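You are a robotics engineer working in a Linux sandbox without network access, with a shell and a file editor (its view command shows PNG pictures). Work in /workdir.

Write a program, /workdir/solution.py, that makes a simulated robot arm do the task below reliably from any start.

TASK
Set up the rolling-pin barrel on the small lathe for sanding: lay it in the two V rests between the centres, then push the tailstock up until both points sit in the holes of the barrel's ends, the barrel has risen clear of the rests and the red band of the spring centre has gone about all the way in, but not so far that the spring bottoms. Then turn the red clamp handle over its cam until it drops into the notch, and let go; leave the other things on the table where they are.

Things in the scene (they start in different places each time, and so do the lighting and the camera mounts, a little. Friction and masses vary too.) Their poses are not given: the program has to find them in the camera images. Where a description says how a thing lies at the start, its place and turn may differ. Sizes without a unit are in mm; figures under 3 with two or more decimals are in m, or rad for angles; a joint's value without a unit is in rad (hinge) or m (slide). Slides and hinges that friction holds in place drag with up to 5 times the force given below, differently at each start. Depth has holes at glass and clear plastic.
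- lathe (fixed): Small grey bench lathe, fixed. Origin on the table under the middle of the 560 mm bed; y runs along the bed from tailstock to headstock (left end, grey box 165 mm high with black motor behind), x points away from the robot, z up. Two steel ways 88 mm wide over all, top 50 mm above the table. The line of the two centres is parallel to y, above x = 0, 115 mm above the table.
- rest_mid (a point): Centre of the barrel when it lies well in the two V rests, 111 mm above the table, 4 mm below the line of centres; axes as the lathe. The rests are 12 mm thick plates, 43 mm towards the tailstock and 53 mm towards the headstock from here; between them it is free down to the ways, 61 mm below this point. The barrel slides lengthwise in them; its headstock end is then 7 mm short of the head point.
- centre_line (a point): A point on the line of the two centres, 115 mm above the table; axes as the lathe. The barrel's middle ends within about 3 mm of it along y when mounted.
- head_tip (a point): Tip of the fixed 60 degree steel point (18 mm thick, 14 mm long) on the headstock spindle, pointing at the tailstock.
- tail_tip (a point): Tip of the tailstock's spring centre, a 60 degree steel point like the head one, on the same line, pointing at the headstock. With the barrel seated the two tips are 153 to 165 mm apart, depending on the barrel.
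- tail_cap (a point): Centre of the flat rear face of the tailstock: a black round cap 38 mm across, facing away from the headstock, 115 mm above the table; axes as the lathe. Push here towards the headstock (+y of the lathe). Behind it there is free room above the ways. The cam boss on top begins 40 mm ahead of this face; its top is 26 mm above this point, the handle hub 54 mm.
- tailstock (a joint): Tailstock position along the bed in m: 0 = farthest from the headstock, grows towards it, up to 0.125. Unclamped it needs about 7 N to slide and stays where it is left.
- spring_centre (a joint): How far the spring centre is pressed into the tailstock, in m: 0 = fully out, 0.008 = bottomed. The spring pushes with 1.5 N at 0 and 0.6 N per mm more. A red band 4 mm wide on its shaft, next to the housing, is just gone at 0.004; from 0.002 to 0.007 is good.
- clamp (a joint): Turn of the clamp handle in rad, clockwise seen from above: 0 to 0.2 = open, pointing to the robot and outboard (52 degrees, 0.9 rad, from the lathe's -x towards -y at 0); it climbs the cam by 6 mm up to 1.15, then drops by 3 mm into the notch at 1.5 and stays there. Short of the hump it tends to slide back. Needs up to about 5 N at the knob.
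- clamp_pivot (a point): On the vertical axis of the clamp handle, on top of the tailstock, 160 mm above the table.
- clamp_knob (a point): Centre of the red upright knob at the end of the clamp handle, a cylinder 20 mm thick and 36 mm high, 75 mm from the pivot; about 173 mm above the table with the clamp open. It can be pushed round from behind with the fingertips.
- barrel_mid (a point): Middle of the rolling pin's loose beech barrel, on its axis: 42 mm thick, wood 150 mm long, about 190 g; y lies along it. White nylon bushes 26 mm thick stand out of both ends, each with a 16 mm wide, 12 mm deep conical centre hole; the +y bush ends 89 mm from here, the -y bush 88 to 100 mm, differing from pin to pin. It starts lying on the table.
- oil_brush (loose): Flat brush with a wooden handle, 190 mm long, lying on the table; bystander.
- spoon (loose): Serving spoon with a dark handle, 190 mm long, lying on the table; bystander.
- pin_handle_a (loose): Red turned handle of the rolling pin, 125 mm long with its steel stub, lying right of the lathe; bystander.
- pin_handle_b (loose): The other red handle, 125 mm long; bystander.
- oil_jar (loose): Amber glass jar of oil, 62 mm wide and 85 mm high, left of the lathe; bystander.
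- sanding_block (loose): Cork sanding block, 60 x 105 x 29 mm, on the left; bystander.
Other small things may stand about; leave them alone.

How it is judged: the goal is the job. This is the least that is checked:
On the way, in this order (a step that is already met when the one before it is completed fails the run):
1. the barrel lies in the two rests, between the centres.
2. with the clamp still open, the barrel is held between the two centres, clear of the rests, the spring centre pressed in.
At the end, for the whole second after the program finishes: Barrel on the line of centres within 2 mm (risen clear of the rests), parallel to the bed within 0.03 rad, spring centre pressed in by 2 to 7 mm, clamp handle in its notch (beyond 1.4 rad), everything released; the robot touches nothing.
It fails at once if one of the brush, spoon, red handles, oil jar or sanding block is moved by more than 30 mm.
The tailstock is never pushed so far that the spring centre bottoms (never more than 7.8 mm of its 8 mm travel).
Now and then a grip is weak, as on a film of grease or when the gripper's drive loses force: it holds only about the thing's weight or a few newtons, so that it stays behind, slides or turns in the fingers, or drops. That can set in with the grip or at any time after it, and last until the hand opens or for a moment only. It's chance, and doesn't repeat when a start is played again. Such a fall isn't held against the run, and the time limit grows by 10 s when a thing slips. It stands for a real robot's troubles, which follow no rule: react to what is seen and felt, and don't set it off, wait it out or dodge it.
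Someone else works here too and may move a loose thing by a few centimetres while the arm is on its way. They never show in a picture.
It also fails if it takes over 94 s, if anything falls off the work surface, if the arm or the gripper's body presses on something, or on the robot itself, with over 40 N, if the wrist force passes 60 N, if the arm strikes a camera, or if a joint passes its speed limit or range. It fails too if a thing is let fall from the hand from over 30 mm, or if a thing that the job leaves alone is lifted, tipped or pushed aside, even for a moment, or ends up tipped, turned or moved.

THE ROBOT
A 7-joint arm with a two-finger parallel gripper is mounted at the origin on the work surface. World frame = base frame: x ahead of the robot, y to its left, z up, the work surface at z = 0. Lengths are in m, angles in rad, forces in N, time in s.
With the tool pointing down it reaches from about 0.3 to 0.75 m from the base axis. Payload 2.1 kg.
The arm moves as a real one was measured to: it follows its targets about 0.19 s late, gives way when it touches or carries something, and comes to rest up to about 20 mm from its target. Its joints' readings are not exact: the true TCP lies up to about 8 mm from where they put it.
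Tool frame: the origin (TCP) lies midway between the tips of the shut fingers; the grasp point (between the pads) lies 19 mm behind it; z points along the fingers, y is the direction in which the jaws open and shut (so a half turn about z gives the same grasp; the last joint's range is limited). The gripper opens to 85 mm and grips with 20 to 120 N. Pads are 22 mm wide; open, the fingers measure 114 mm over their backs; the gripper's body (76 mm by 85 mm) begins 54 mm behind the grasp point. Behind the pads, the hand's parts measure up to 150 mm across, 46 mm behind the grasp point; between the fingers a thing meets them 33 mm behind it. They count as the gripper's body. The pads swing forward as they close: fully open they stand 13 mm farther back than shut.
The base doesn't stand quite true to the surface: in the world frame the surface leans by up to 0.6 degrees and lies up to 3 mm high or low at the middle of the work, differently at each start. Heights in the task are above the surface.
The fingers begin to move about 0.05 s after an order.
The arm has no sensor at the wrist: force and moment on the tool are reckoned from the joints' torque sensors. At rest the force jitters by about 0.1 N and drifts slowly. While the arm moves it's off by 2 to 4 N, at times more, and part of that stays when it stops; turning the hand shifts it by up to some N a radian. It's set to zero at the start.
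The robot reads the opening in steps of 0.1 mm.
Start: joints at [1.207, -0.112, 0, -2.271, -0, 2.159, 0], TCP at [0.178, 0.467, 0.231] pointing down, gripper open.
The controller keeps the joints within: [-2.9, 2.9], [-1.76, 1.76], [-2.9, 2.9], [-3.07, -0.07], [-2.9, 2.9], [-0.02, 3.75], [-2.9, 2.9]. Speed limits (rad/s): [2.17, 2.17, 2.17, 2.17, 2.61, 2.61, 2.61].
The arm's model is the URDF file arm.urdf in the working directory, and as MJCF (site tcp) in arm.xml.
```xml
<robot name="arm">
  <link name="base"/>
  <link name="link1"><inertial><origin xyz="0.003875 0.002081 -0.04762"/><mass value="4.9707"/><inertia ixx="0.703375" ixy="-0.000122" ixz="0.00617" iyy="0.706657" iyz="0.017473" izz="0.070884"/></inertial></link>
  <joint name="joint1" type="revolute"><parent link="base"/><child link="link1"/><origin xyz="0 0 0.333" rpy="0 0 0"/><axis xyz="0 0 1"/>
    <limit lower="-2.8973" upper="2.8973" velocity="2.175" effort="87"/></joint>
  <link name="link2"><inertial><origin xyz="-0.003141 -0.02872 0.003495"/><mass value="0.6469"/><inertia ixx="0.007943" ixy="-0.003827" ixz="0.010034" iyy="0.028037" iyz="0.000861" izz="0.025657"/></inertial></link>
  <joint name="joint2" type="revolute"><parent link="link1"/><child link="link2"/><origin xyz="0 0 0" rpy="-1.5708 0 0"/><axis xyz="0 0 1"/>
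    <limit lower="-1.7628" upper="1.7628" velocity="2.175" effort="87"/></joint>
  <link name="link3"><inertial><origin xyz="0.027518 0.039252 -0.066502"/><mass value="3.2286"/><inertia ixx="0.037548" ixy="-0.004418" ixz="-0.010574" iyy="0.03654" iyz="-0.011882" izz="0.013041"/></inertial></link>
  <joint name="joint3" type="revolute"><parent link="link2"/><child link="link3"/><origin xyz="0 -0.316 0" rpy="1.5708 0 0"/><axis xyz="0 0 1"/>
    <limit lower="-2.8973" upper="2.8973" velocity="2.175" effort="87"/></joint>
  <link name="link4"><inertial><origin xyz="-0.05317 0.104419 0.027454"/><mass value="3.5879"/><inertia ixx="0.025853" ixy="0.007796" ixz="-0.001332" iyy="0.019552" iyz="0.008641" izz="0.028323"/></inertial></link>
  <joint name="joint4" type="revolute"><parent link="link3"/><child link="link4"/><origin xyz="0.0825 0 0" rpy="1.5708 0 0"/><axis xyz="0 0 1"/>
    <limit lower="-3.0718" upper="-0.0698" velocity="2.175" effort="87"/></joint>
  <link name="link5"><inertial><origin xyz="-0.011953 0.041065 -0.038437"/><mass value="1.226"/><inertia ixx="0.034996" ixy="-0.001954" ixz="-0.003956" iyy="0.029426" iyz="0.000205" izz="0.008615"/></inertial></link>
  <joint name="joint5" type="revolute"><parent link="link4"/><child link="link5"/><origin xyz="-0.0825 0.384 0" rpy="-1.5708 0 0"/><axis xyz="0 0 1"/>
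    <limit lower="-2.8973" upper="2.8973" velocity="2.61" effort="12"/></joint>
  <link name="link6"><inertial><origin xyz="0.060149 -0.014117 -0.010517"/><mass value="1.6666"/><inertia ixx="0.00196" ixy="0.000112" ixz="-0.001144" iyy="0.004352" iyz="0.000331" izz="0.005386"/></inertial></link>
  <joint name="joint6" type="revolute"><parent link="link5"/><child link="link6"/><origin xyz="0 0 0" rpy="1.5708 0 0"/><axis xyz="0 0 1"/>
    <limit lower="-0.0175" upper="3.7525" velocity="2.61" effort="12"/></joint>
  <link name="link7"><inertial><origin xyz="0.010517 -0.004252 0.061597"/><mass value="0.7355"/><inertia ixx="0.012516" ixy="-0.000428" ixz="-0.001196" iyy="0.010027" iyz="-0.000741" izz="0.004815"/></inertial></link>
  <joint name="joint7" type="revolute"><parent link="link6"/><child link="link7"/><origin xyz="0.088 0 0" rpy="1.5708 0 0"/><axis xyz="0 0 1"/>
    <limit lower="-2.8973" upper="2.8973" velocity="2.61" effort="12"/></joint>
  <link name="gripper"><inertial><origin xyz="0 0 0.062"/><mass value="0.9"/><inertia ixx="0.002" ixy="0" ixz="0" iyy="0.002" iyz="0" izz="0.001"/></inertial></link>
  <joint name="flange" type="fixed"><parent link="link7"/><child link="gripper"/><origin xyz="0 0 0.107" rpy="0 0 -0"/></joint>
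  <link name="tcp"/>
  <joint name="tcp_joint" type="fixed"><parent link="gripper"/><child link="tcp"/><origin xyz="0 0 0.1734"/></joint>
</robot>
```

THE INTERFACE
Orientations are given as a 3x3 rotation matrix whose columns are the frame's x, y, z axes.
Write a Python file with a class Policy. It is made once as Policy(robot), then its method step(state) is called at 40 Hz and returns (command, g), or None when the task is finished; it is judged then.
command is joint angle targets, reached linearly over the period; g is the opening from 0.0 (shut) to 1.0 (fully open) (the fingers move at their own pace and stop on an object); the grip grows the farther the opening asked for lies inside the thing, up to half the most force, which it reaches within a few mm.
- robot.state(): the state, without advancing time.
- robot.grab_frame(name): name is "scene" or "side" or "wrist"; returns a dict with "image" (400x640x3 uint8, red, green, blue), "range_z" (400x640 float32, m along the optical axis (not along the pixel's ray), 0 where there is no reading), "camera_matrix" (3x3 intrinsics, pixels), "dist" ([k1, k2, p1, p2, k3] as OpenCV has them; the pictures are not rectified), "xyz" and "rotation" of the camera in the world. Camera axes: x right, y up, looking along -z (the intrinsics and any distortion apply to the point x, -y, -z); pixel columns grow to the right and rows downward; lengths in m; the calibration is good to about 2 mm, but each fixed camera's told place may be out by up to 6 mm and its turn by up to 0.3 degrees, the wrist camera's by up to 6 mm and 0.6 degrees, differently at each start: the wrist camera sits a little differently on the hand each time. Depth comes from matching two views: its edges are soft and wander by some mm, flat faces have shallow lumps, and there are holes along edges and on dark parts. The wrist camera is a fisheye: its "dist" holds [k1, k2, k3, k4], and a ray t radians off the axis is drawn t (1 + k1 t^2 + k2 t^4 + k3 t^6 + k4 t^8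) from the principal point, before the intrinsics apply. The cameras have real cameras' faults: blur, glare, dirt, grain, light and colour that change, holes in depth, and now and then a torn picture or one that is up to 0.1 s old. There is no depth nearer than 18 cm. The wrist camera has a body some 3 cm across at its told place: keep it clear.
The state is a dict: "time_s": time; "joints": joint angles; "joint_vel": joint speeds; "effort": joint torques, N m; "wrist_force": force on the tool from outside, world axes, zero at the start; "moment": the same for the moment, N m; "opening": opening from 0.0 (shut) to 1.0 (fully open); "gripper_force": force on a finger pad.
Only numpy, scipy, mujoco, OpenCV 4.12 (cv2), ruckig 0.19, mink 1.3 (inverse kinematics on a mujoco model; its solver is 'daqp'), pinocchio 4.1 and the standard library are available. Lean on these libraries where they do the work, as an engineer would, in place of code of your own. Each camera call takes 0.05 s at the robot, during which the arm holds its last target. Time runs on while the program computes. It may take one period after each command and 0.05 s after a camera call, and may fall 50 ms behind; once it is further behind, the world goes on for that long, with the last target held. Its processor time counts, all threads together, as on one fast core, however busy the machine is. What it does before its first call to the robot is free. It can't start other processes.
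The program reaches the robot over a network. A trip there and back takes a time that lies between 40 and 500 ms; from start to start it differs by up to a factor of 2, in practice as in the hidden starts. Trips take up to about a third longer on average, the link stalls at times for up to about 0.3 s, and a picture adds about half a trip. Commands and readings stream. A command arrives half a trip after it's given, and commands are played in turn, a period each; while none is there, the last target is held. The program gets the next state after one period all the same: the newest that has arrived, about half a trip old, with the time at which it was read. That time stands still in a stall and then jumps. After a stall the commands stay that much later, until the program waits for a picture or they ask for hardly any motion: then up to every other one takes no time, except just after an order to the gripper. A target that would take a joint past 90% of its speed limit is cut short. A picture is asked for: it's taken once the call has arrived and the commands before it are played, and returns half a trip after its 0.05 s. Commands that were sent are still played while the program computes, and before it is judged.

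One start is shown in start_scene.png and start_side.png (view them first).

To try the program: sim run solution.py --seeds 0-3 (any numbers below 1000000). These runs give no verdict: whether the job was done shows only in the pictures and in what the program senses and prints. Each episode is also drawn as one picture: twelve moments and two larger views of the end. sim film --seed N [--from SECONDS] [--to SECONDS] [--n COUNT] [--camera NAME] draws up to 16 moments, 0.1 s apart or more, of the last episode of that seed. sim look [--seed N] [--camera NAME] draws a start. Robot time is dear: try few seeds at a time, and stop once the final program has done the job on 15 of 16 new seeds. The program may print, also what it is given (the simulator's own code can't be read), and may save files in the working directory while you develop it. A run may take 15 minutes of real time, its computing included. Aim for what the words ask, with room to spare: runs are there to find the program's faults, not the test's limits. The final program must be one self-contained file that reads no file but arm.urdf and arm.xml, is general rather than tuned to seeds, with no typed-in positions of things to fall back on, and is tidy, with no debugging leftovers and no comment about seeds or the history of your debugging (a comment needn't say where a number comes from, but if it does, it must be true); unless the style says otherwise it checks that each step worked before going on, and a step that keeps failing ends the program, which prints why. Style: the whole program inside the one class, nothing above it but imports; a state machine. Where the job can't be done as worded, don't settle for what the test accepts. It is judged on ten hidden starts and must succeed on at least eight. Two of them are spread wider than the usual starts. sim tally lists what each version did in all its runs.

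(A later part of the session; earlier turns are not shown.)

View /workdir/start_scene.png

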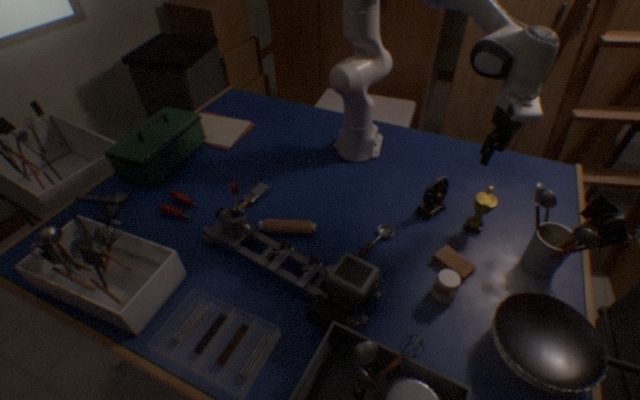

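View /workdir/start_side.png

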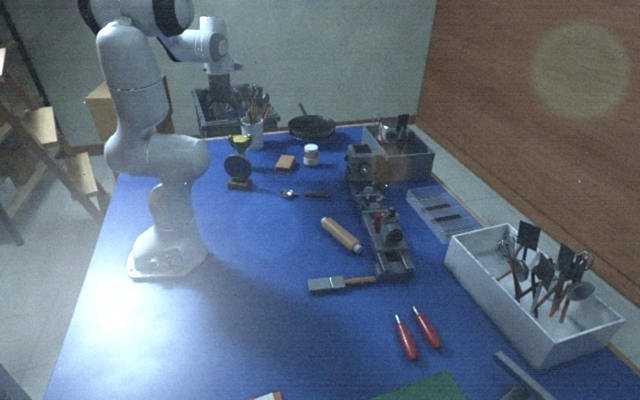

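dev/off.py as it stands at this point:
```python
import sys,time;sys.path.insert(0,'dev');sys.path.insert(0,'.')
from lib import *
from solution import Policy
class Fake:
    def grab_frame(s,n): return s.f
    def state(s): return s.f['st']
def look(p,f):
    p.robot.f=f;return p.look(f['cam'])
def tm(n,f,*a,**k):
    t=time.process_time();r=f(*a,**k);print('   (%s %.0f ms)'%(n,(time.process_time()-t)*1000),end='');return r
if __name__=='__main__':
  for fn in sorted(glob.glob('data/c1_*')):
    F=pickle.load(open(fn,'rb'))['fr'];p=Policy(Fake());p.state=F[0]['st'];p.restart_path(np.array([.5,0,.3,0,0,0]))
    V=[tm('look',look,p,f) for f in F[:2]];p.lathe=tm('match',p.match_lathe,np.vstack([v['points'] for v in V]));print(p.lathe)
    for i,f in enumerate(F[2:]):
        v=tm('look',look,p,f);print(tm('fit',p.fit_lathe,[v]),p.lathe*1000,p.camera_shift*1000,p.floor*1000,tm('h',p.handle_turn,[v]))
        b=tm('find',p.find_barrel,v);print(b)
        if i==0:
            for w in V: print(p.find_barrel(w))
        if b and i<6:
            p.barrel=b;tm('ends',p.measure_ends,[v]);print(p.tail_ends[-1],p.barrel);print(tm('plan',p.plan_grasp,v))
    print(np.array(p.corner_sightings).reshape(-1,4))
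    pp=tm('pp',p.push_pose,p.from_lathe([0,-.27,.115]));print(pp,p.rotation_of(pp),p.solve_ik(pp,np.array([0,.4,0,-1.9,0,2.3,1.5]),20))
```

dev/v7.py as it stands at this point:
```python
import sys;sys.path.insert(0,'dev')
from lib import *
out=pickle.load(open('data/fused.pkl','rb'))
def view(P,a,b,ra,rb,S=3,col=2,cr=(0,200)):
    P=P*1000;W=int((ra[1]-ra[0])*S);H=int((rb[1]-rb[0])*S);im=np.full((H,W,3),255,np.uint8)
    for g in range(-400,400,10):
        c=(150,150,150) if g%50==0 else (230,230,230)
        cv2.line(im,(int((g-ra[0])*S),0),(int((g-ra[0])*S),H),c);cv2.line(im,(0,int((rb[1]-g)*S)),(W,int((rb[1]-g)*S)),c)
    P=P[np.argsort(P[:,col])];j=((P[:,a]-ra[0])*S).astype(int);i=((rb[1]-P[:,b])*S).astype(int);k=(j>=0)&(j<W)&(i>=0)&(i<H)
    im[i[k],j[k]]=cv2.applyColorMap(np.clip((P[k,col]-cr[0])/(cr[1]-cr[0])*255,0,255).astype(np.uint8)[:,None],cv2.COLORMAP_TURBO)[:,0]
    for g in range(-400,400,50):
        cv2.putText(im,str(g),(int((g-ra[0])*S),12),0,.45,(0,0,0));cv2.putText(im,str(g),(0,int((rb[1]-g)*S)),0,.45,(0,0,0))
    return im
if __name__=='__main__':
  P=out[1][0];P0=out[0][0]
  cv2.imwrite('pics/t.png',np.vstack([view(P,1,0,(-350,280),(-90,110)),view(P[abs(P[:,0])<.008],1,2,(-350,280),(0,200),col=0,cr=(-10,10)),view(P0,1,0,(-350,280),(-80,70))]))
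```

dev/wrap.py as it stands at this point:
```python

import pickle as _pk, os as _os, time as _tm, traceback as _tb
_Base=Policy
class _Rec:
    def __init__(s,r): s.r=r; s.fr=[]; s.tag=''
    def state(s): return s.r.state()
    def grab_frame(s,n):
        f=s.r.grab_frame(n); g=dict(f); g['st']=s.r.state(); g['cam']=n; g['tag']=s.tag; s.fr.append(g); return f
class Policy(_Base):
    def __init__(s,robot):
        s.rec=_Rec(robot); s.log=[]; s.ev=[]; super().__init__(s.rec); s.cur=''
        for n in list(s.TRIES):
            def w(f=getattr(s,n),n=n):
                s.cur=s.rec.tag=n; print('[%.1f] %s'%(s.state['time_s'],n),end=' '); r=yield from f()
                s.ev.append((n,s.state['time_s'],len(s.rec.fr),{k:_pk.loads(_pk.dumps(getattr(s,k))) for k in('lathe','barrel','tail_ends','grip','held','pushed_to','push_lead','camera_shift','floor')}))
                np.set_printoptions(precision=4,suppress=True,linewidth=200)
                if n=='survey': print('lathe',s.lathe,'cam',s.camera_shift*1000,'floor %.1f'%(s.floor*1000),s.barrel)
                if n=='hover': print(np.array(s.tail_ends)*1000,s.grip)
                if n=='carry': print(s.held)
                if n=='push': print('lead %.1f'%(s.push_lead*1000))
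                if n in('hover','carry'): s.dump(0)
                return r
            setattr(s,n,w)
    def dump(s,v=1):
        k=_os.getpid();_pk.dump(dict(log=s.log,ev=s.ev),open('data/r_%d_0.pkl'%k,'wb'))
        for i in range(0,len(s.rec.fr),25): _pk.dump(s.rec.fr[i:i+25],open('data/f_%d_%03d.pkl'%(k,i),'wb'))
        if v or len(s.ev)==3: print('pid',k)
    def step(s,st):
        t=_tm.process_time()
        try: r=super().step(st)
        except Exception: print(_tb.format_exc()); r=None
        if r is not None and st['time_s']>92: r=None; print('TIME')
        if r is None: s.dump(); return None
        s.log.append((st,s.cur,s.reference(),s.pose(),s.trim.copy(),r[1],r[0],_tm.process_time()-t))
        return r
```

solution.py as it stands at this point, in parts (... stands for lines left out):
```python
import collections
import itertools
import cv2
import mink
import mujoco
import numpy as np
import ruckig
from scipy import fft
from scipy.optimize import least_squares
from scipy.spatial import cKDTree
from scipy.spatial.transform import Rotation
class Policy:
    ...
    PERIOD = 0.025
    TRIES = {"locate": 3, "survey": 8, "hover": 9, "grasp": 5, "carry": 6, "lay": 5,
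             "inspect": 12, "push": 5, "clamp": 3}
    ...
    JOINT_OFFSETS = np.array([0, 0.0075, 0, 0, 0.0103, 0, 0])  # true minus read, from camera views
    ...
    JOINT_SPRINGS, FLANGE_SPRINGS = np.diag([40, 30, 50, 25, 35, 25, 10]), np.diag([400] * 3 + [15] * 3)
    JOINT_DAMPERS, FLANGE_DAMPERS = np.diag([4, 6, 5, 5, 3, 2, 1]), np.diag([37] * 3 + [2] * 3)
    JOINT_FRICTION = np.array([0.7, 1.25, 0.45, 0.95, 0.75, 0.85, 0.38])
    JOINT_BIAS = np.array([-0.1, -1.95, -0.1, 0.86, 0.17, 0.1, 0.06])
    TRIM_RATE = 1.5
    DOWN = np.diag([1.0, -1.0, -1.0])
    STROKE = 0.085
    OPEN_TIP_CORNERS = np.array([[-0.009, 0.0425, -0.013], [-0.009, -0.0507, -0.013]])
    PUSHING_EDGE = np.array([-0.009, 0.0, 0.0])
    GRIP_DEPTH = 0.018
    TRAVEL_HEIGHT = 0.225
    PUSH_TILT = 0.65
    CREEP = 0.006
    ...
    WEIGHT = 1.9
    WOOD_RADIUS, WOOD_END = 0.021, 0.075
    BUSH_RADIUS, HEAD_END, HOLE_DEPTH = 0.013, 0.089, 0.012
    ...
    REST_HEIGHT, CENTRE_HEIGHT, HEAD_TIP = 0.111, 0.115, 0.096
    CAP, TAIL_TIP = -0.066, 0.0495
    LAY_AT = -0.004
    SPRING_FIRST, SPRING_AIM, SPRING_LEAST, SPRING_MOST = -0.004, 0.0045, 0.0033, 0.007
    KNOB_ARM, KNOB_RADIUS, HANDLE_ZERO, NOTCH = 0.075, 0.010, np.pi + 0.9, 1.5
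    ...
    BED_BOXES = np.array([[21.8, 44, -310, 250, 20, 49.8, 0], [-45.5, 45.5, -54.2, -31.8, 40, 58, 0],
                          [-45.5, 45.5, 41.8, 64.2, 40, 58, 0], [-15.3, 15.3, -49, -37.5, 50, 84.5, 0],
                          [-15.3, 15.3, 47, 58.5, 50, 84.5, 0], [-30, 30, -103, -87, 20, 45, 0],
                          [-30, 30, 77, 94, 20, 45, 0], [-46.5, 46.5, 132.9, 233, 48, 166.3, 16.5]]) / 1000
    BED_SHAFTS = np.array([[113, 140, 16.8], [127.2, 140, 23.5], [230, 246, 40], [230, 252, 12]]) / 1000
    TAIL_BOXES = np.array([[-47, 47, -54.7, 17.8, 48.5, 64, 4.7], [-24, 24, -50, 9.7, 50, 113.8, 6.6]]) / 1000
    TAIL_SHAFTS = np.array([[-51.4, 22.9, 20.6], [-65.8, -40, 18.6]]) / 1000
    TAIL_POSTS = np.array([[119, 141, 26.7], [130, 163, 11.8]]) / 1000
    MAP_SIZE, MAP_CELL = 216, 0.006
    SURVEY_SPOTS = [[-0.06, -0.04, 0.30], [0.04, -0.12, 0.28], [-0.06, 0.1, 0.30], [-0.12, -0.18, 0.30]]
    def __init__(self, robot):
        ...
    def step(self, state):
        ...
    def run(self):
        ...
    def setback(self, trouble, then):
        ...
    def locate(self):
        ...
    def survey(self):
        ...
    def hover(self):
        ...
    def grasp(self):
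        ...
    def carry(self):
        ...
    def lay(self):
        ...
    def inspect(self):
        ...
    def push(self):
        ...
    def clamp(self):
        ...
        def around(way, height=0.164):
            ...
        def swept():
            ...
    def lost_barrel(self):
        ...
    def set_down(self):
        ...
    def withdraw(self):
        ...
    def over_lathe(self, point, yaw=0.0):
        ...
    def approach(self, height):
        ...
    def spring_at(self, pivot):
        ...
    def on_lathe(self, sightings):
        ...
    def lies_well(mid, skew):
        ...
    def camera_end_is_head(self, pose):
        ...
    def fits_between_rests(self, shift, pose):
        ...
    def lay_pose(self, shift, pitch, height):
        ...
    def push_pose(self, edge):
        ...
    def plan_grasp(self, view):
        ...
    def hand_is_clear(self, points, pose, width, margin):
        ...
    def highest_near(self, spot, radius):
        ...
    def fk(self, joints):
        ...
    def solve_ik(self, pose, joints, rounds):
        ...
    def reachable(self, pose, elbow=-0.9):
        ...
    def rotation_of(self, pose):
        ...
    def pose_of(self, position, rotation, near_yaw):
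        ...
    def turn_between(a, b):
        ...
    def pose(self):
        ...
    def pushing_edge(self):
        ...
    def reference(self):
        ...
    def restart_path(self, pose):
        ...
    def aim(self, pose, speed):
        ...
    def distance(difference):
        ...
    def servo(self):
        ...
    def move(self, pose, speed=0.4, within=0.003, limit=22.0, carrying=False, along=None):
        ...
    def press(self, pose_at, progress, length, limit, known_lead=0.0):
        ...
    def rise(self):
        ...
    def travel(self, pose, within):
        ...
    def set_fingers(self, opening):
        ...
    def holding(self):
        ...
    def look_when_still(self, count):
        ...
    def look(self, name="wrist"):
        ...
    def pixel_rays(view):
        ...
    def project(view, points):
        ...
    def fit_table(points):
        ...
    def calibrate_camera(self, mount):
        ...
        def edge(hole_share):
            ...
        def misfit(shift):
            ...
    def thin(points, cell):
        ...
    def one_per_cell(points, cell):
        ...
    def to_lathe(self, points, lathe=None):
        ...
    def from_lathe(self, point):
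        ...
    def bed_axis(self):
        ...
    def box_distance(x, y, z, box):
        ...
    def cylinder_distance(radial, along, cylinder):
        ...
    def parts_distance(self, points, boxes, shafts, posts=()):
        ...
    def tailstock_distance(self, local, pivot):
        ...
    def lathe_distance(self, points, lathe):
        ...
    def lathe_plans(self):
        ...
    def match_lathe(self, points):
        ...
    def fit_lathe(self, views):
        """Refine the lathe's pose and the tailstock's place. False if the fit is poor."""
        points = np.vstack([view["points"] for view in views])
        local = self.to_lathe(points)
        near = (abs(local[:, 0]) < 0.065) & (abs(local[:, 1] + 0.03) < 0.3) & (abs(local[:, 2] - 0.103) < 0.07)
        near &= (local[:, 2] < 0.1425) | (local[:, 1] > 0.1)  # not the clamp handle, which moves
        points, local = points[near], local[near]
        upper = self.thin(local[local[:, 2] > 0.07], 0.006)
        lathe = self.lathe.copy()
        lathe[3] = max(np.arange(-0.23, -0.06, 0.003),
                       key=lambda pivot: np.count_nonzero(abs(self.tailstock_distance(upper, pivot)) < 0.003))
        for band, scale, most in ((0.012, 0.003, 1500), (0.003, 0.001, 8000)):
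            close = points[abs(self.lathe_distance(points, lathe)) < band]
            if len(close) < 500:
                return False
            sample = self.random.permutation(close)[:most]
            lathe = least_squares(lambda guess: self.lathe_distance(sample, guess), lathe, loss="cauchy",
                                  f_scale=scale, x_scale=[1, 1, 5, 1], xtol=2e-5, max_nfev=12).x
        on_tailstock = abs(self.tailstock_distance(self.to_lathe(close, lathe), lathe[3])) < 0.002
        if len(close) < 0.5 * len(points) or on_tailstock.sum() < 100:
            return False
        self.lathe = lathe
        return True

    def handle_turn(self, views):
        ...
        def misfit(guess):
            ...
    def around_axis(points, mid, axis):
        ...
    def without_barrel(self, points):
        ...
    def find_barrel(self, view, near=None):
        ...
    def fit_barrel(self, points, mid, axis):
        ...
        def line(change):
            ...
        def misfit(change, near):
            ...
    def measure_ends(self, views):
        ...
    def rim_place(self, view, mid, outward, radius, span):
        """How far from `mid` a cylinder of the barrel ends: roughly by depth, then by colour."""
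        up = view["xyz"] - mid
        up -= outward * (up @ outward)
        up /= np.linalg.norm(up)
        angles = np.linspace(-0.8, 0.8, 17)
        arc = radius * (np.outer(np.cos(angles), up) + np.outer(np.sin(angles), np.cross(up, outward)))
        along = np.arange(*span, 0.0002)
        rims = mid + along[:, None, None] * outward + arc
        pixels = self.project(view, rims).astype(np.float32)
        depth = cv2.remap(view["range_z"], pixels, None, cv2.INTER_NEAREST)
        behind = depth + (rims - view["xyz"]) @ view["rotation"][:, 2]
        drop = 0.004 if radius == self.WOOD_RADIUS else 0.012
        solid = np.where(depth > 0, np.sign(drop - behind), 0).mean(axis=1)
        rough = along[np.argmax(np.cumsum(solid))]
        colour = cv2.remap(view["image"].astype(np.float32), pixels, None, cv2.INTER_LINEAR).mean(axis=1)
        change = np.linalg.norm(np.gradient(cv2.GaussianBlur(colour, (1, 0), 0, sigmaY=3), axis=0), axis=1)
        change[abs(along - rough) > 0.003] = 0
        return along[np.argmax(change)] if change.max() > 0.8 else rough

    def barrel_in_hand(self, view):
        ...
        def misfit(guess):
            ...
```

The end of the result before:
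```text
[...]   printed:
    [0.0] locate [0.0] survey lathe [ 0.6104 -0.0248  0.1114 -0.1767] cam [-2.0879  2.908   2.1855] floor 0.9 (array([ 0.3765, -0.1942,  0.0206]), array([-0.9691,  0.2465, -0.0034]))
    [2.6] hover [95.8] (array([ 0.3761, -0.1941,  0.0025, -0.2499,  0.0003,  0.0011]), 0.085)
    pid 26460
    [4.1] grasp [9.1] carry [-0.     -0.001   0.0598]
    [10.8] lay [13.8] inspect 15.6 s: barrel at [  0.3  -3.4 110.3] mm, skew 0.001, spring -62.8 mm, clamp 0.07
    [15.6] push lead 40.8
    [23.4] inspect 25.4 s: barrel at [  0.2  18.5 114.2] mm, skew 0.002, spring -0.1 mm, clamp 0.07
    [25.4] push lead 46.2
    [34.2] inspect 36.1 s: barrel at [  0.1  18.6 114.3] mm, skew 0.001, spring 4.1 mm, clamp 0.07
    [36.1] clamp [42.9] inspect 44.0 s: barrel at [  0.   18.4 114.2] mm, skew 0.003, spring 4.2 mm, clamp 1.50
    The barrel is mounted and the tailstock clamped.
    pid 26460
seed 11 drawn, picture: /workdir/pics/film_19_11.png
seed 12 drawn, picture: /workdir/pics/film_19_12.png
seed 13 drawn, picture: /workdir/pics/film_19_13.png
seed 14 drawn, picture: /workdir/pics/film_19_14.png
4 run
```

```bash
cd /workdir; python - <<'E'
w=open('dev/wrap.py').read()
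w=w.replace("        s.log.append(","""        if _BAND:
            if s.load[2]>1 and not hasattr(s,'t0'): s.t0=st['time_s']
            if hasattr(s,'t0') and _BAND<st['time_s']-s.t0<_BAND+.5: r=(r[0],.62)
        s.log.append(""")
open('dev/wrap.py','w').write(w)
E
cat > dev/go.sh <<'E'
#!/bin/bash
cd /workdir; F=dev/run_${2:-0}.py; (cat solution.py; echo "_BAND=${2:-0}"; cat dev/wrap.py) > $F; sim run $F --seeds $1
E
dev/go.sh 15 0.45 > o1 2>&1; dev/go.sh 16 2.0 > o2 2>&1; dev/go.sh 17 2.9 > o3 2>&1 ; dev/go.sh 18 3.8 > o4 2>&1; cat o1 o2 o3 o4; rm o?
```

```text
seed 15: ran (53.58 s, 1.11 s of it while the program computed)
  peaks (forces smoothed over 0.04 s; joint_speed as a share of its limit): {'wrist_N': 15.61, 'joint_speed': 0.63}
  printed:
    [0.0] locate [0.0] survey lathe [ 0.63    0.117  -0.1336 -0.1944] cam [ 1.367  -3.4501  4.629 ] floor -2.9 (array([ 0.4129, -0.1346,  0.0206]), array([-0.4618, -0.887 ,  0.0001]))
    [2.3] hover [90.6] (array([ 0.412 , -0.1327,  0.0026,  1.0969,  0.    , -0.    ]), 0.085)
    pid 907
    [4.3] grasp 9.6 s: the barrel slipped out as it was lifted
    [9.6] hover [90.6 90.4] (array([ 0.4122, -0.1385,  0.0026,  1.0992,  0.0005, -0.0003]), 0.085)
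    [10.9] grasp [15.8] carry [ 0.001   0.0034 -0.0269]
    [18.5] lay [21.8] inspect 23.5 s: barrel at [  0.3  -5.5 110.6] mm, skew 0.002, spring -85.4 mm, clamp 0.03
    [23.5] push lead 36.9
    [31.4] inspect 33.2 s: barrel at [  0.3  18.5 113.4] mm, skew 0.013, spring -3.4 mm, clamp 0.03
    [33.2] push lead 41.0
    [41.4] inspect 43.2 s: barrel at [  0.2  18.7 114.6] mm, skew 0.002, spring 4.1 mm, clamp 0.03
    [43.2] clamp [50.4] inspect 51.5 s: barrel at [  0.3  18.6 114.6] mm, skew 0.001, spring 3.8 mm, clamp 1.50
    The barrel is mounted and the tailstock clamped.
    pid 907
seed 15 drawn, picture: /workdir/pics/film_20_15.png
1 run
seed 16: ran (55.53 s, 1.1 s of it while the program computed)
  peaks (forces smoothed over 0.04 s; joint_speed as a share of its limit): {'wrist_N': 15.85, 'joint_speed': 0.61}; upsets: ['barrel was moved 20 mm at 3.6 s']
  printed:
    [0.0] locate [0.0] survey lathe [ 0.6209 -0.0272 -0.0423 -0.1813] cam [-2.5239  0.1457  4.13  ] floor 2.1 (array([ 0.4494, -0.0765,  0.0205]), array([ 0.9671, -0.2544, -0.0035]))
    [2.6] hover [98.8] (array([ 0.4664, -0.0797,  0.0026, -0.2525, -0.    , -0.0001]), 0.085)
    pid 2736
    [4.1] grasp [9.0] carry 10.6 s: the barrel slipped out of the hand
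    None
    [10.6] survey lathe [ 0.6208 -0.0273 -0.0429 -0.1813] cam [-2.5576  0.155   4.2191] floor 2.0 (array([ 0.4365, -0.0084,  0.0205]), array([0.7872, 0.6166, 0.004 ]))
    [12.0] hover [98.8 99. ] (array([ 0.4365, -0.0054,  0.0026,  0.6712, -0.0002,  0.0002]), 0.085)
    [13.6] grasp [18.3] carry [-0.0022  0.0006 -0.0432]
    [19.7] lay [22.8] inspect 24.5 s: barrel at [  0.2  -3.4 110.6] mm, skew 0.002, spring -63.6 mm, clamp 0.03
    [24.5] push lead 37.0
    [31.8] inspect 33.5 s: barrel at [  0.4  17.1 113.4] mm, skew 0.003, spring -3.7 mm, clamp 0.02
    [33.5] push lead 43.5
    [42.2] inspect 43.9 s: barrel at [  0.4  18.2 114.6] mm, skew 0.003, spring 4.4 mm, clamp 0.02
    [43.9] clamp [52.1] inspect 53.4 s: barrel at [  0.3  18.7 114.6] mm, skew 0.001, spring 4.5 mm, clamp 1.49
    The barrel is mounted and the tailstock clamped.
    pid 2736
seed 16 drawn, picture: /workdir/pics/film_21_16.png
1 run
seed 17: ran (46.14 s, 1.12 s of it while the program computed)
  peaks (forces smoothed over 0.04 s; joint_speed as a share of its limit): {'wrist_N': 16.05, 'joint_speed': 0.64}
  printed:
    [0.0] locate [0.0] survey lathe [ 0.6312  0.0664 -0.0409 -0.1978] cam [ 1.1479 -1.148  -0.8909] floor 7.0 (array([0.3866, 0.2853, 0.0205]), array([-0.4535,  0.8913,  0.0033]))
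    [2.4] hover [94.4] (array([ 0.3867,  0.2892,  0.0025, -1.0945,  0.0008,  0.0004]), 0.085)
    pid 4682
    [4.4] grasp [9.8] carry [0.0004 0.0229 0.0251]
    [11.5] lay 12.2 s: the barrel slipped out of the hand
    [12.2] survey lathe [ 0.6337  0.0642 -0.0406 -0.1973] cam [3.6944 0.8064 3.7915] floor 2.2 (array([0.633 , 0.0512, 0.1103]), array([-0.0403, -0.9992,  0.0014]))
    [14.0] inspect 15.7 s: barrel at [  0.2 -13.8 110.3] mm, skew 0.001, spring -84.5 mm, clamp 0.14
    [15.7] push lead 36.2
    [23.6] inspect 25.4 s: barrel at [  0.2  18.5 112.7] mm, skew 0.013, spring -5.2 mm, clamp 0.13
    [25.4] push lead 44.7
    [33.9] inspect 35.7 s: barrel at [ -0.1  18.5 114.3] mm, skew 0.001, spring 4.1 mm, clamp 0.13
    [35.7] clamp [42.9] inspect 44.1 s: barrel at [  0.1  18.8 114.3] mm, skew 0.002, spring 4.1 mm, clamp 1.51
    The barrel is mounted and the tailstock clamped.
    pid 4682
seed 17 drawn, picture: /workdir/pics/film_22_17.png
1 run
seed 18: ran (47.41 s, 1.2 s of it while the program computed)
  peaks (forces smoothed over 0.04 s; joint_speed as a share of its limit): {'wrist_N': 16.25, 'joint_speed': 0.67}; upsets: ['barrel was moved 35 mm at 3.9 s']
  printed:
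    [0.0] locate [0.0] survey lathe [ 0.5752  0.0747 -0.126  -0.1787] cam [-2.4461  2.1437  5.537 ] floor 1.5 (array([0.4092, 0.3044, 0.0206]), array([ 0.9888, -0.1489,  0.0022]))
    [2.2] hover 4.7 s: the barrel has moved
    [] (array([ 0.4639,  0.3219,  0.0126, -0.1602,  0.4439, -0.0737]), 0.085)
    pid 6466
    [4.7] hover [94.2] (array([ 0.4417,  0.3255,  0.0125, -0.1618,  0.4439, -0.0738]), 0.085)
    [6.6] grasp [12.0] carry [-0.0008  0.0121 -0.0142]
    [13.8] lay 15.3 s: the barrel slipped out of the hand
    [15.3] survey lathe [ 0.5751  0.0747 -0.125  -0.1786] cam [-2.4532  2.1258  5.536 ] floor 1.5 (array([0.5751, 0.0751, 0.1105]), array([-0.1271, -0.9919,  0.0001]))
    [17.0] inspect 18.3 s: barrel at [  0.1  -0.3 110.5] mm, skew 0.001, spring -66.4 mm, clamp 0.07
    [18.3] push lead 35.8
    [25.8] inspect 27.5 s: barrel at [  0.1  17.2 113.2] mm, skew 0.008, spring -4.7 mm, clamp 0.06
    [27.5] push lead 43.7
    [35.8] inspect 37.6 s: barrel at [  0.   18.9 114.5] mm, skew 0.002, spring 4.2 mm, clamp 0.07
    [37.6] clamp [44.5] inspect 45.5 s: barrel at [  0.   19.1 114.6] mm, skew 0.002, spring 4.3 mm, clamp 1.50
    The barrel is mounted and the tailstock clamped.
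    pid 6466
seed 18 drawn, picture: /workdir/pics/film_23_18.png
1 run
```

```bash
cd /workdir; export OMP_NUM_THREADS=1; cat > dev/pl.py <<'E'
import sys;sys.path.insert(0,'dev')
from off import *
from v7 import view
rows=[]
for pid in sys.argv[1:]:
    D=load(pid);p=Policy(Fake());p.tries['grasp']=1;F=D['fr'];p.__dict__.update(D['ev'][1][3])
    P=np.vstack([look(p,f)['points'] for f in F[1:3]]);P=p.thin(P[abs(P[:,2]-.13)<.07],.008);x,y,_=p.to_lathe(P).T;C=P[(abs(x)>.09)|(abs(y+.03)>.31)]
    S=look(p,F[4])['points'];e=[e for e in D['ev'] if e[0]=='hover'][-1];p.__dict__.update(e[3]);v=look(p,F[e[2]-1]);H=v['points'];m=p.barrel[0]*[1,1,0]
    big=lambda Q:np.vstack([Q+[a,b,0] for a in(0,.0004,.0008) for b in (0,.0004,.0008)])
    rows.append(np.hstack([view(big(Q[Q[:,2]>.006]-m),1,0,(-160,160),(-160,160),S=1.5) for Q in (C,S,H)]+[cv2.resize(v['image'][:,120:520,::-1],(480,480))]))
cv2.imwrite('pics/t.png',np.vstack(rows))
E
python dev/pl.py 6466 26456 26461
```

View /workdir/pics/t.png

```text
Traceback (most recent call last):
  File "/workdir/dev/pl.py", line 10, in <module>
    rows.append(np.hstack([view(big(Q[Q[:,2]>.006]-m),1,0,(-160,160),(-160,160),S=1.5) for Q in (C,S,H)]+[cv2.resize(v['image'][:,120:520,::-1],(480,480))]))
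                           ~~~~^^^^^^^^^^^^^^^^^^^^^^^^^^^^^^^^^^^^^^^^^^^^^^^^^^^^^^^
  File "/workdir/dev/v7.py", line 10, in view
    im[i[k],j[k]]=cv2.applyColorMap(np.clip((P[k,col]-cr[0])/(cr[1]-cr[0])*255,0,255).astype(np.uint8)[:,None],cv2.COLORMAP_TURBO)[:,0]
                  ~~~~~~~~~~~~~~~~~~~~~~~~~~~~~~~~~~~~~~~~~~~~~~~~~~~~~~~~~~~~~~~~~~~~~~~~~~~~~~~~~~~~~~~~~~~~~~~~~~~~~~~~~~~~~~~~^^^^^
TypeError: 'NoneType' object is not subscriptable
```

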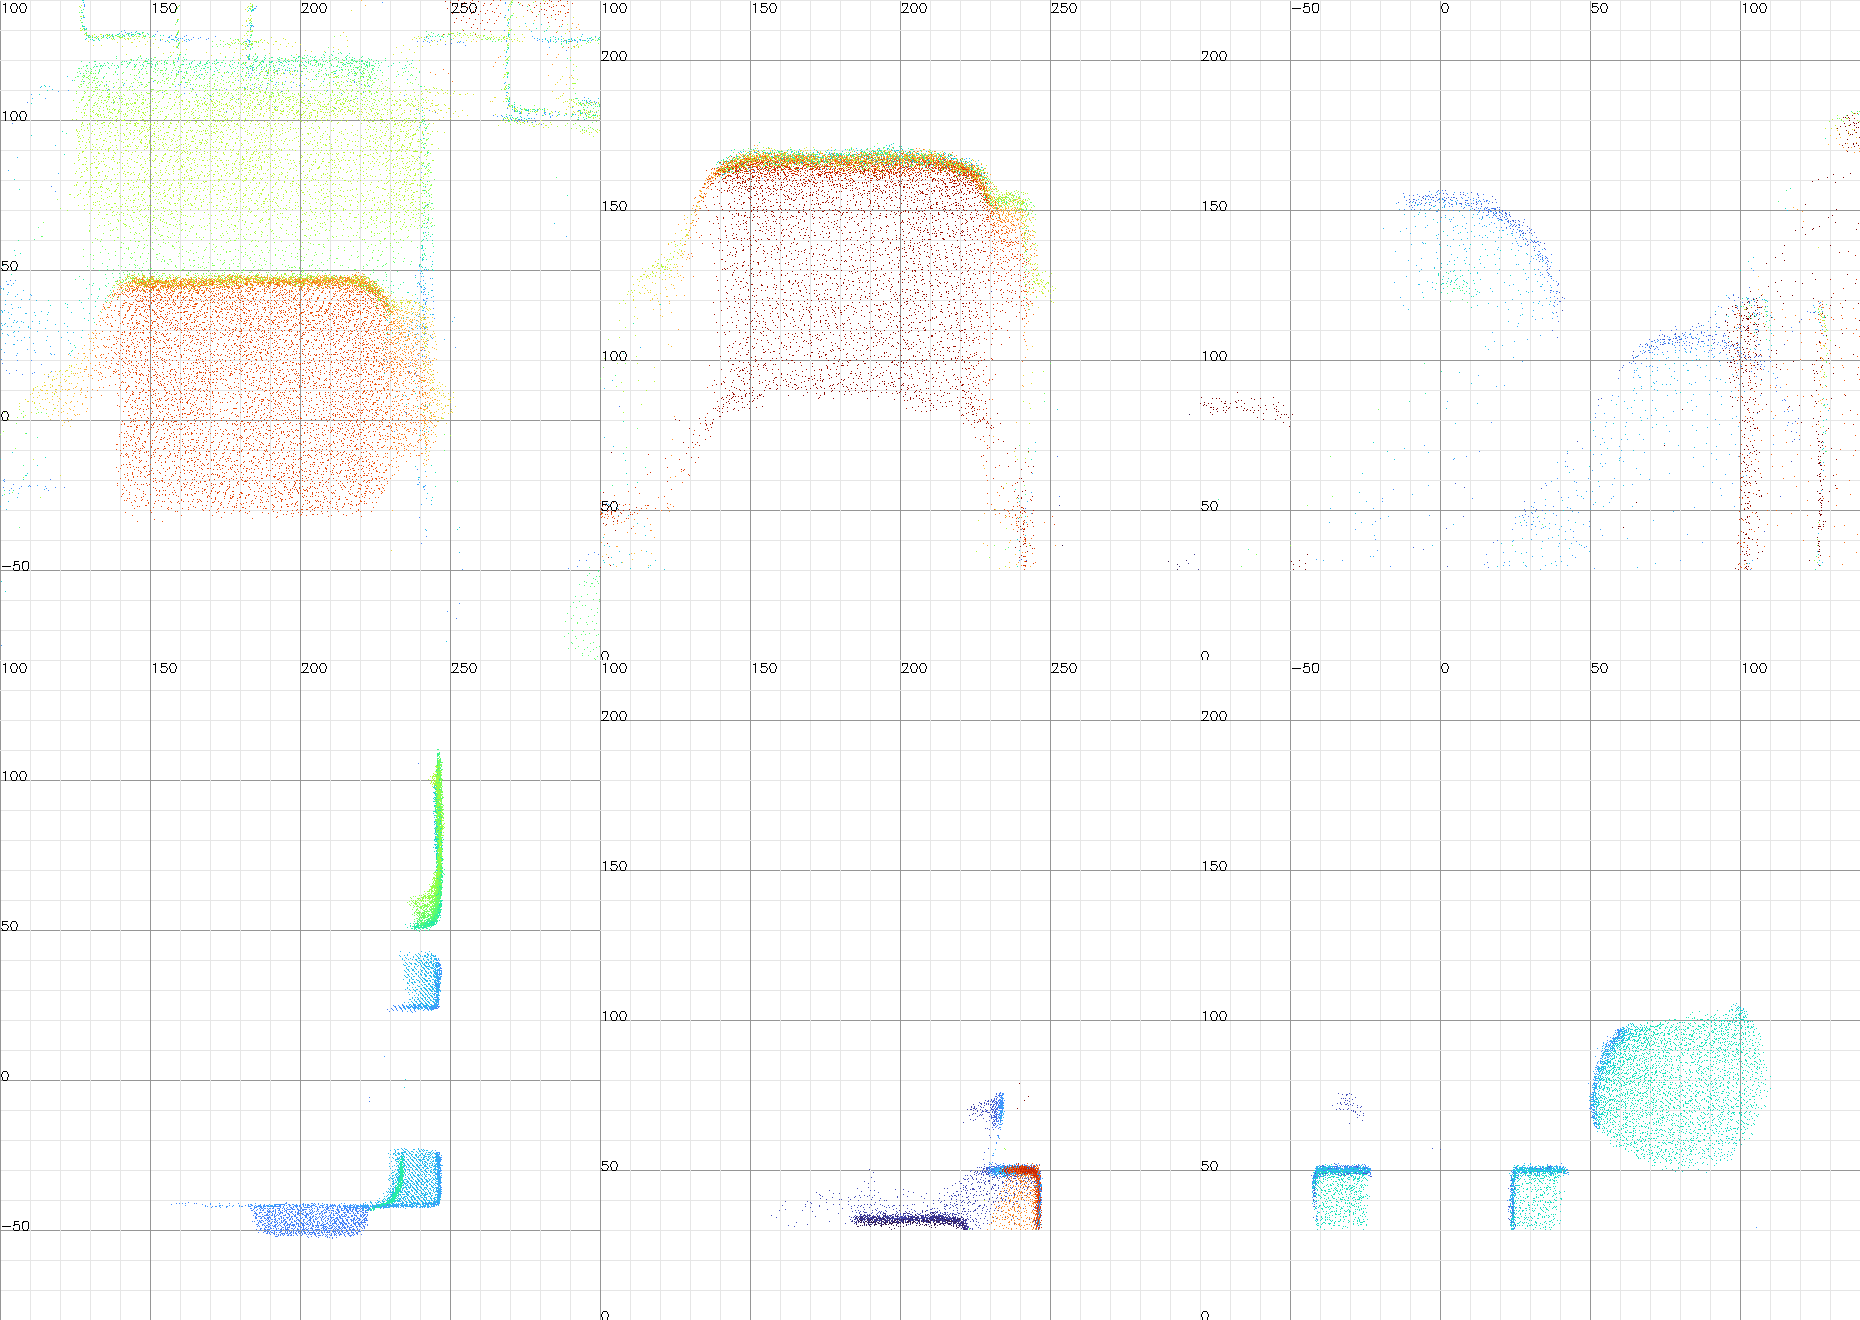

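```bash
cd /workdir; export OMP_NUM_THREADS=1; sed -i 's/big(Q\[Q\[:,2\]>.006\]-m)/big(np.vstack([Q[Q[:,2]>.006]-m,[[0,0,0]]]))/' dev/pl.py; python dev/pl.py 6466 26456 26461
```

View /workdir/pics/t.png

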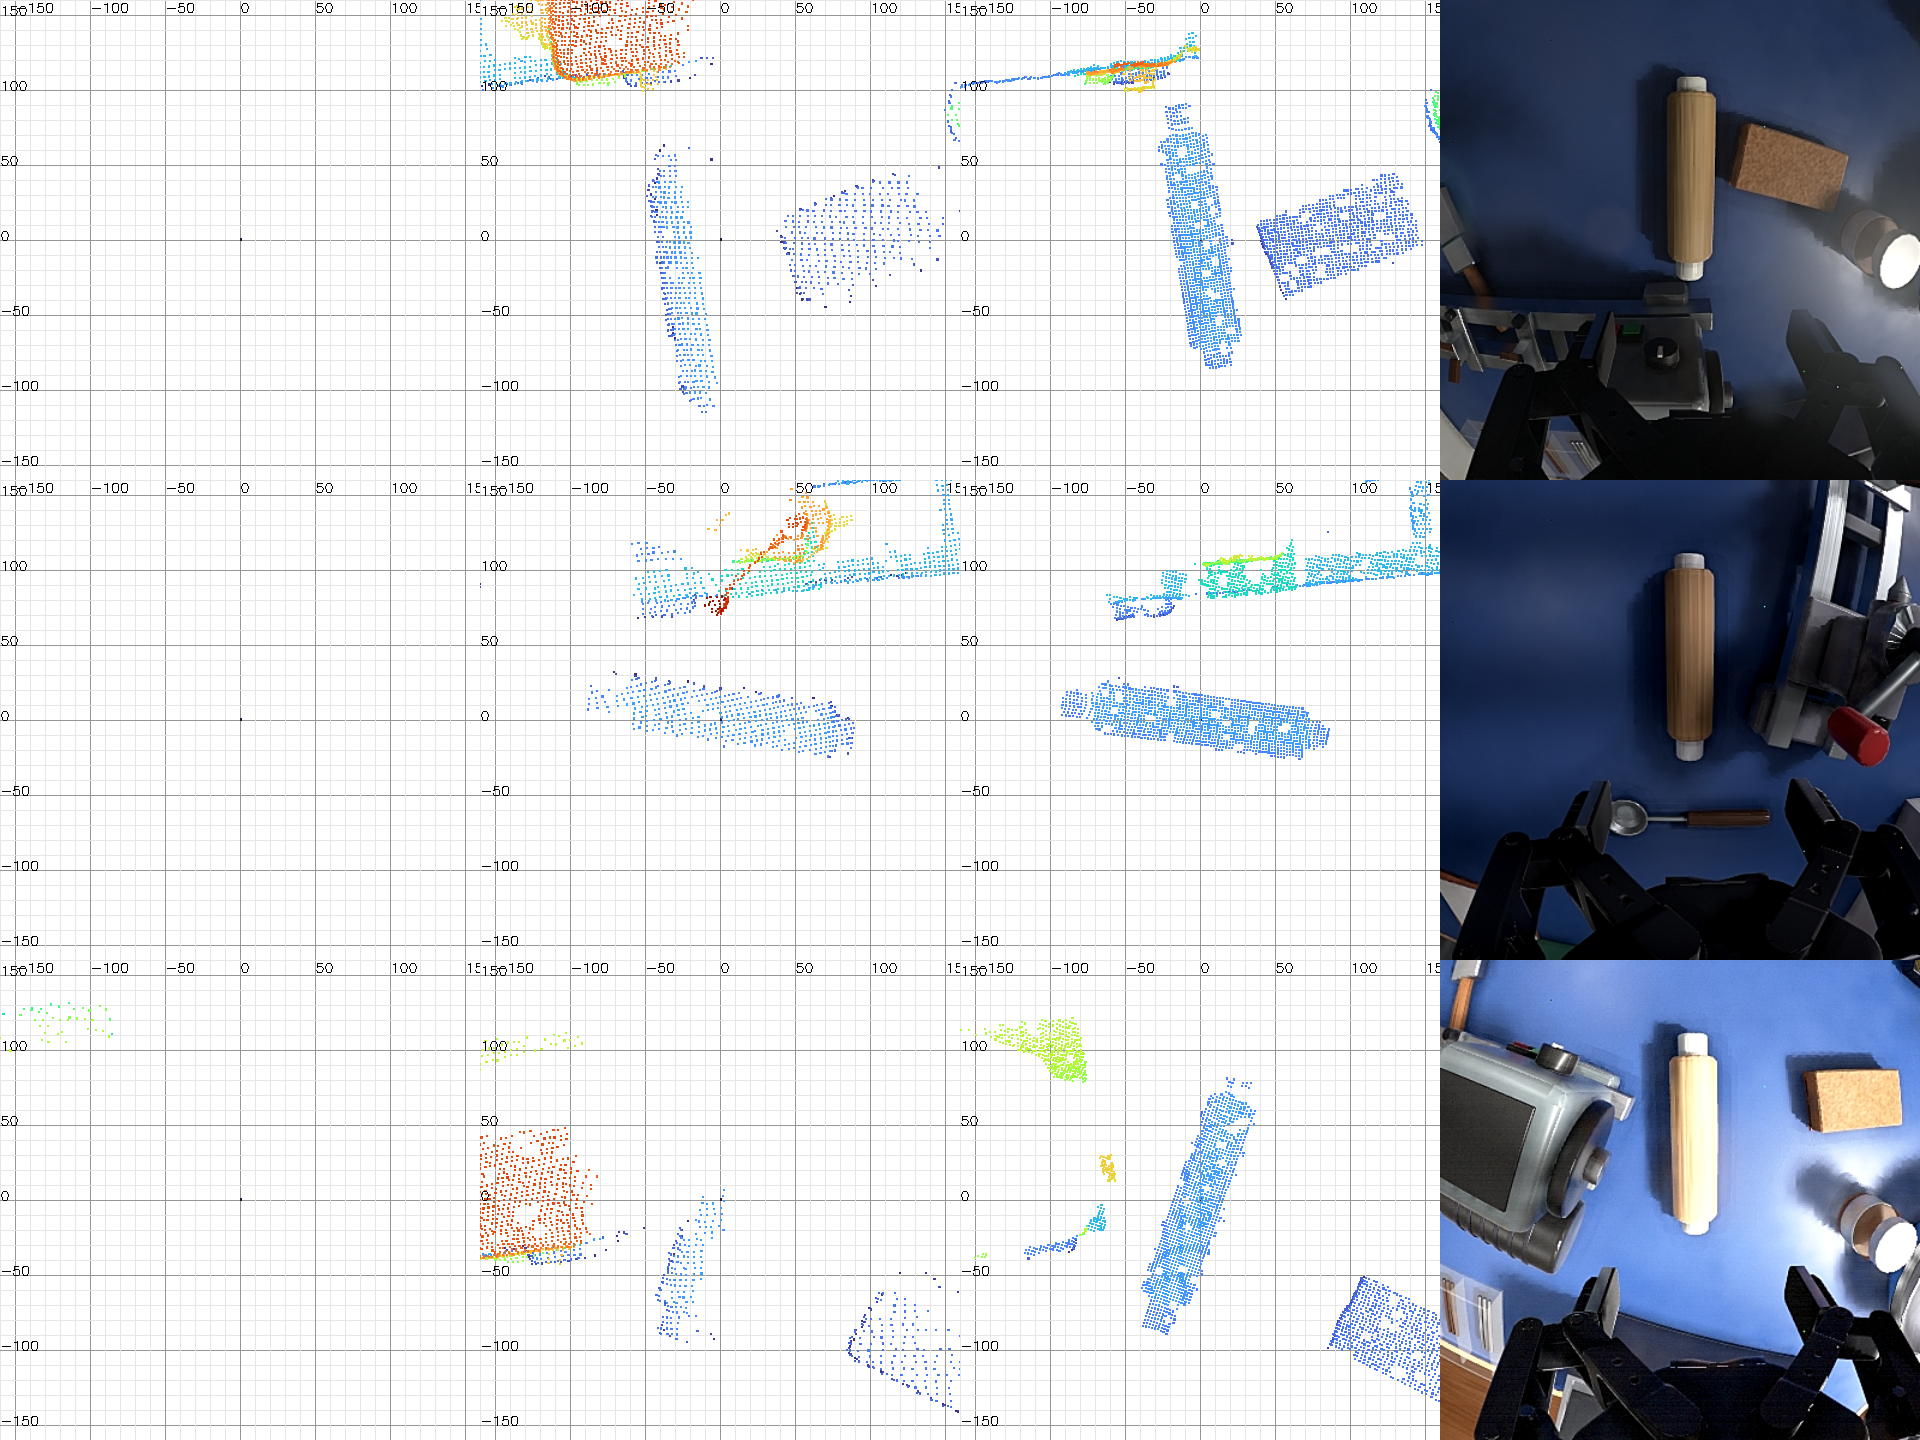

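```bash
cd /workdir; export OMP_NUM_THREADS=1; cat > dev/len.py <<'E'
import sys;sys.path.insert(0,'dev')
from off import *
import re,inspect,textwrap,solution
src=textwrap.dedent(inspect.getsource(Policy.rim_place)).replace("return along[np.argmax(change)] if change.max() > 0.8 else rough","return rough*1000,along[np.argmax(change)]*1000,change.max()")
ns=dict(vars(solution));exec(src,ns);rim=ns['rim_place']
src=textwrap.dedent(inspect.getsource(Policy.fit_lathe)).replace("    if len(close) < 0.5","    self.ratio=(len(close)/len(points),on_tailstock.sum())\n    if len(close) < 0.5");exec(src,ns);Policy.fit_lathe=ns['fit_lathe']
np.set_printoptions(precision=1)
for fn in sorted(glob.glob('data/f_*_000.pkl')):
    pid=fn.split('_')[1];D=load(pid);p=Policy(Fake());p.tries['grasp']=1
    n,t,k,e=[e for e in D['ev'] if e[0]=='hover'][-1];p.__dict__.update(e);V=[look(p,f) for f in D['fr'][k-3:k]];m,a=p.barrel
    r=np.array([[rim(p,v,m,s*a,.013,(.081,.109)) for s in(1,-1)] for v in V])
    out='%6s depth %s colour %s contrast %s'%(pid,r[:,:,0].sum(1)-89,r[:,:,1].sum(1)-89,r[:,:,2].min(0))+' head %.1f'%np.median(r[:,0,1])
    I=[e for e in D['ev'] if e[0]=='inspect']
    n,t,k,e=I[0];p.__dict__.update(e);V=[look(p,f) for f in D['fr'][k-3:k]];p.fit_lathe(V);r0=p.ratio;m,a=p.find_barrel(V[-1],near=p.from_lathe([0,0,.11]));a=a*np.sign(a@p.bed_axis())
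    w=np.median([[rim(p,v,m,s*a,r_,sp)[1] for s,r_,sp in((1,.021,(.065,.085)),(-1,.021,(.065,.085)),(-1,.013,(.081,.109)))] for v in V],0)
    n,t,k,e=I[-1];p.__dict__.update(e);p.fit_lathe([look(p,f) for f in D['fr'][k-3:k]])
    print(out,'| inspect %.1f wood %.1f'%(w[2]+(w[0]-w[1])/2,w[0]+w[1]),'ratio %.2f %d  %.2f %d'%(*r0,*p.ratio))
E
python dev/len.py
```

```text
 14807 depth [94.2 94.8 94.6] colour [94.8 94.8 94.8] contrast [22.3 29.6] head 88.4 | inspect 95.9 wood 147.0 ratio 0.66 1379  0.65 1262
 14808 depth [99.2 99.  98.4] colour [98.6 98.6 98.6] contrast [23.8 20.8] head 88.8 | inspect 99.6 wood 147.2 ratio 0.66 1328  0.65 1253
 14810 depth [91.8 91.4 91.4] colour [91.6 91.8 91.8] contrast [11.5 26.2] head 88.0 | inspect 93.0 wood 146.8 ratio 0.66 1428  0.65 1327
 19915 depth [90.2 90.6 89.8] colour [90.2 90.6 90.6] contrast [20.7 17.2] head 88.0 | inspect 91.1 wood 145.0 ratio 0.64 1254  0.63 1183
 19916 depth [92.6 92.6 93.2] colour [93.2 93.4 93.6] contrast [27.6 16.8] head 89.0 | inspect 94.0 wood 146.4 ratio 0.65 1460  0.64 1369
 23275 depth [87.  87.2 87. ] colour [87.8 87.8 87.8] contrast [17.  33.9] head 87.8 | inspect 89.2 wood 145.6 ratio 0.67 1306  0.65 1274
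 26456 depth [96. 96. 95.] colour [97. 97. 97.] contrast [25.4 17.6] head 88.8 | inspect 96.0 wood 147.6 ratio 0.66 1321  0.63 1189
 26459 depth [95.  95.  95.8] colour [96.  96.  95.8] contrast [33.9  6.5] head 88.6 | inspect 96.9 wood 146.6 ratio 0.66 1435  0.64 1307
 26460 depth [95.6 94.6 95.2] colour [96.  95.8 96. ] contrast [19.5 19.9] head 88.6 | inspect 97.0 wood 146.4 ratio 0.65 1444  0.65 1373
 26461 depth [94.8 95.  95. ] colour [94.8 95.  94.8] contrast [18.8 26.8] head 88.2 | inspect 96.2 wood 146.4 ratio 0.67 1338  0.65 1322
  2736 depth [98.4 98.  98.6] colour [99. 99. 99.] contrast [23.2 27.5] head 88.2 | inspect 100.0 wood 147.2 ratio 0.66 1475  0.65 1356
  4682 depth [93.8 94.  94. ] colour [94.4 94.4 94.4] contrast [32.  30.2] head 87.6 | inspect 95.8 wood 146.8 ratio 0.66 1362  0.64 1319
  6466 depth [94.6 94.8 94.8] colour [94.4 94.2 94.2] contrast [21.1 26.2] head 88.4 | inspect 95.6 wood 146.8 ratio 0.65 1361  0.64 1248
   907 depth [90.2 89.8 90.2] colour [90.6 90.4 90.2] contrast [34.6 12.9] head 88.8 | inspect 91.3 wood 147.0 ratio 0.67 1383  0.65 1339
```

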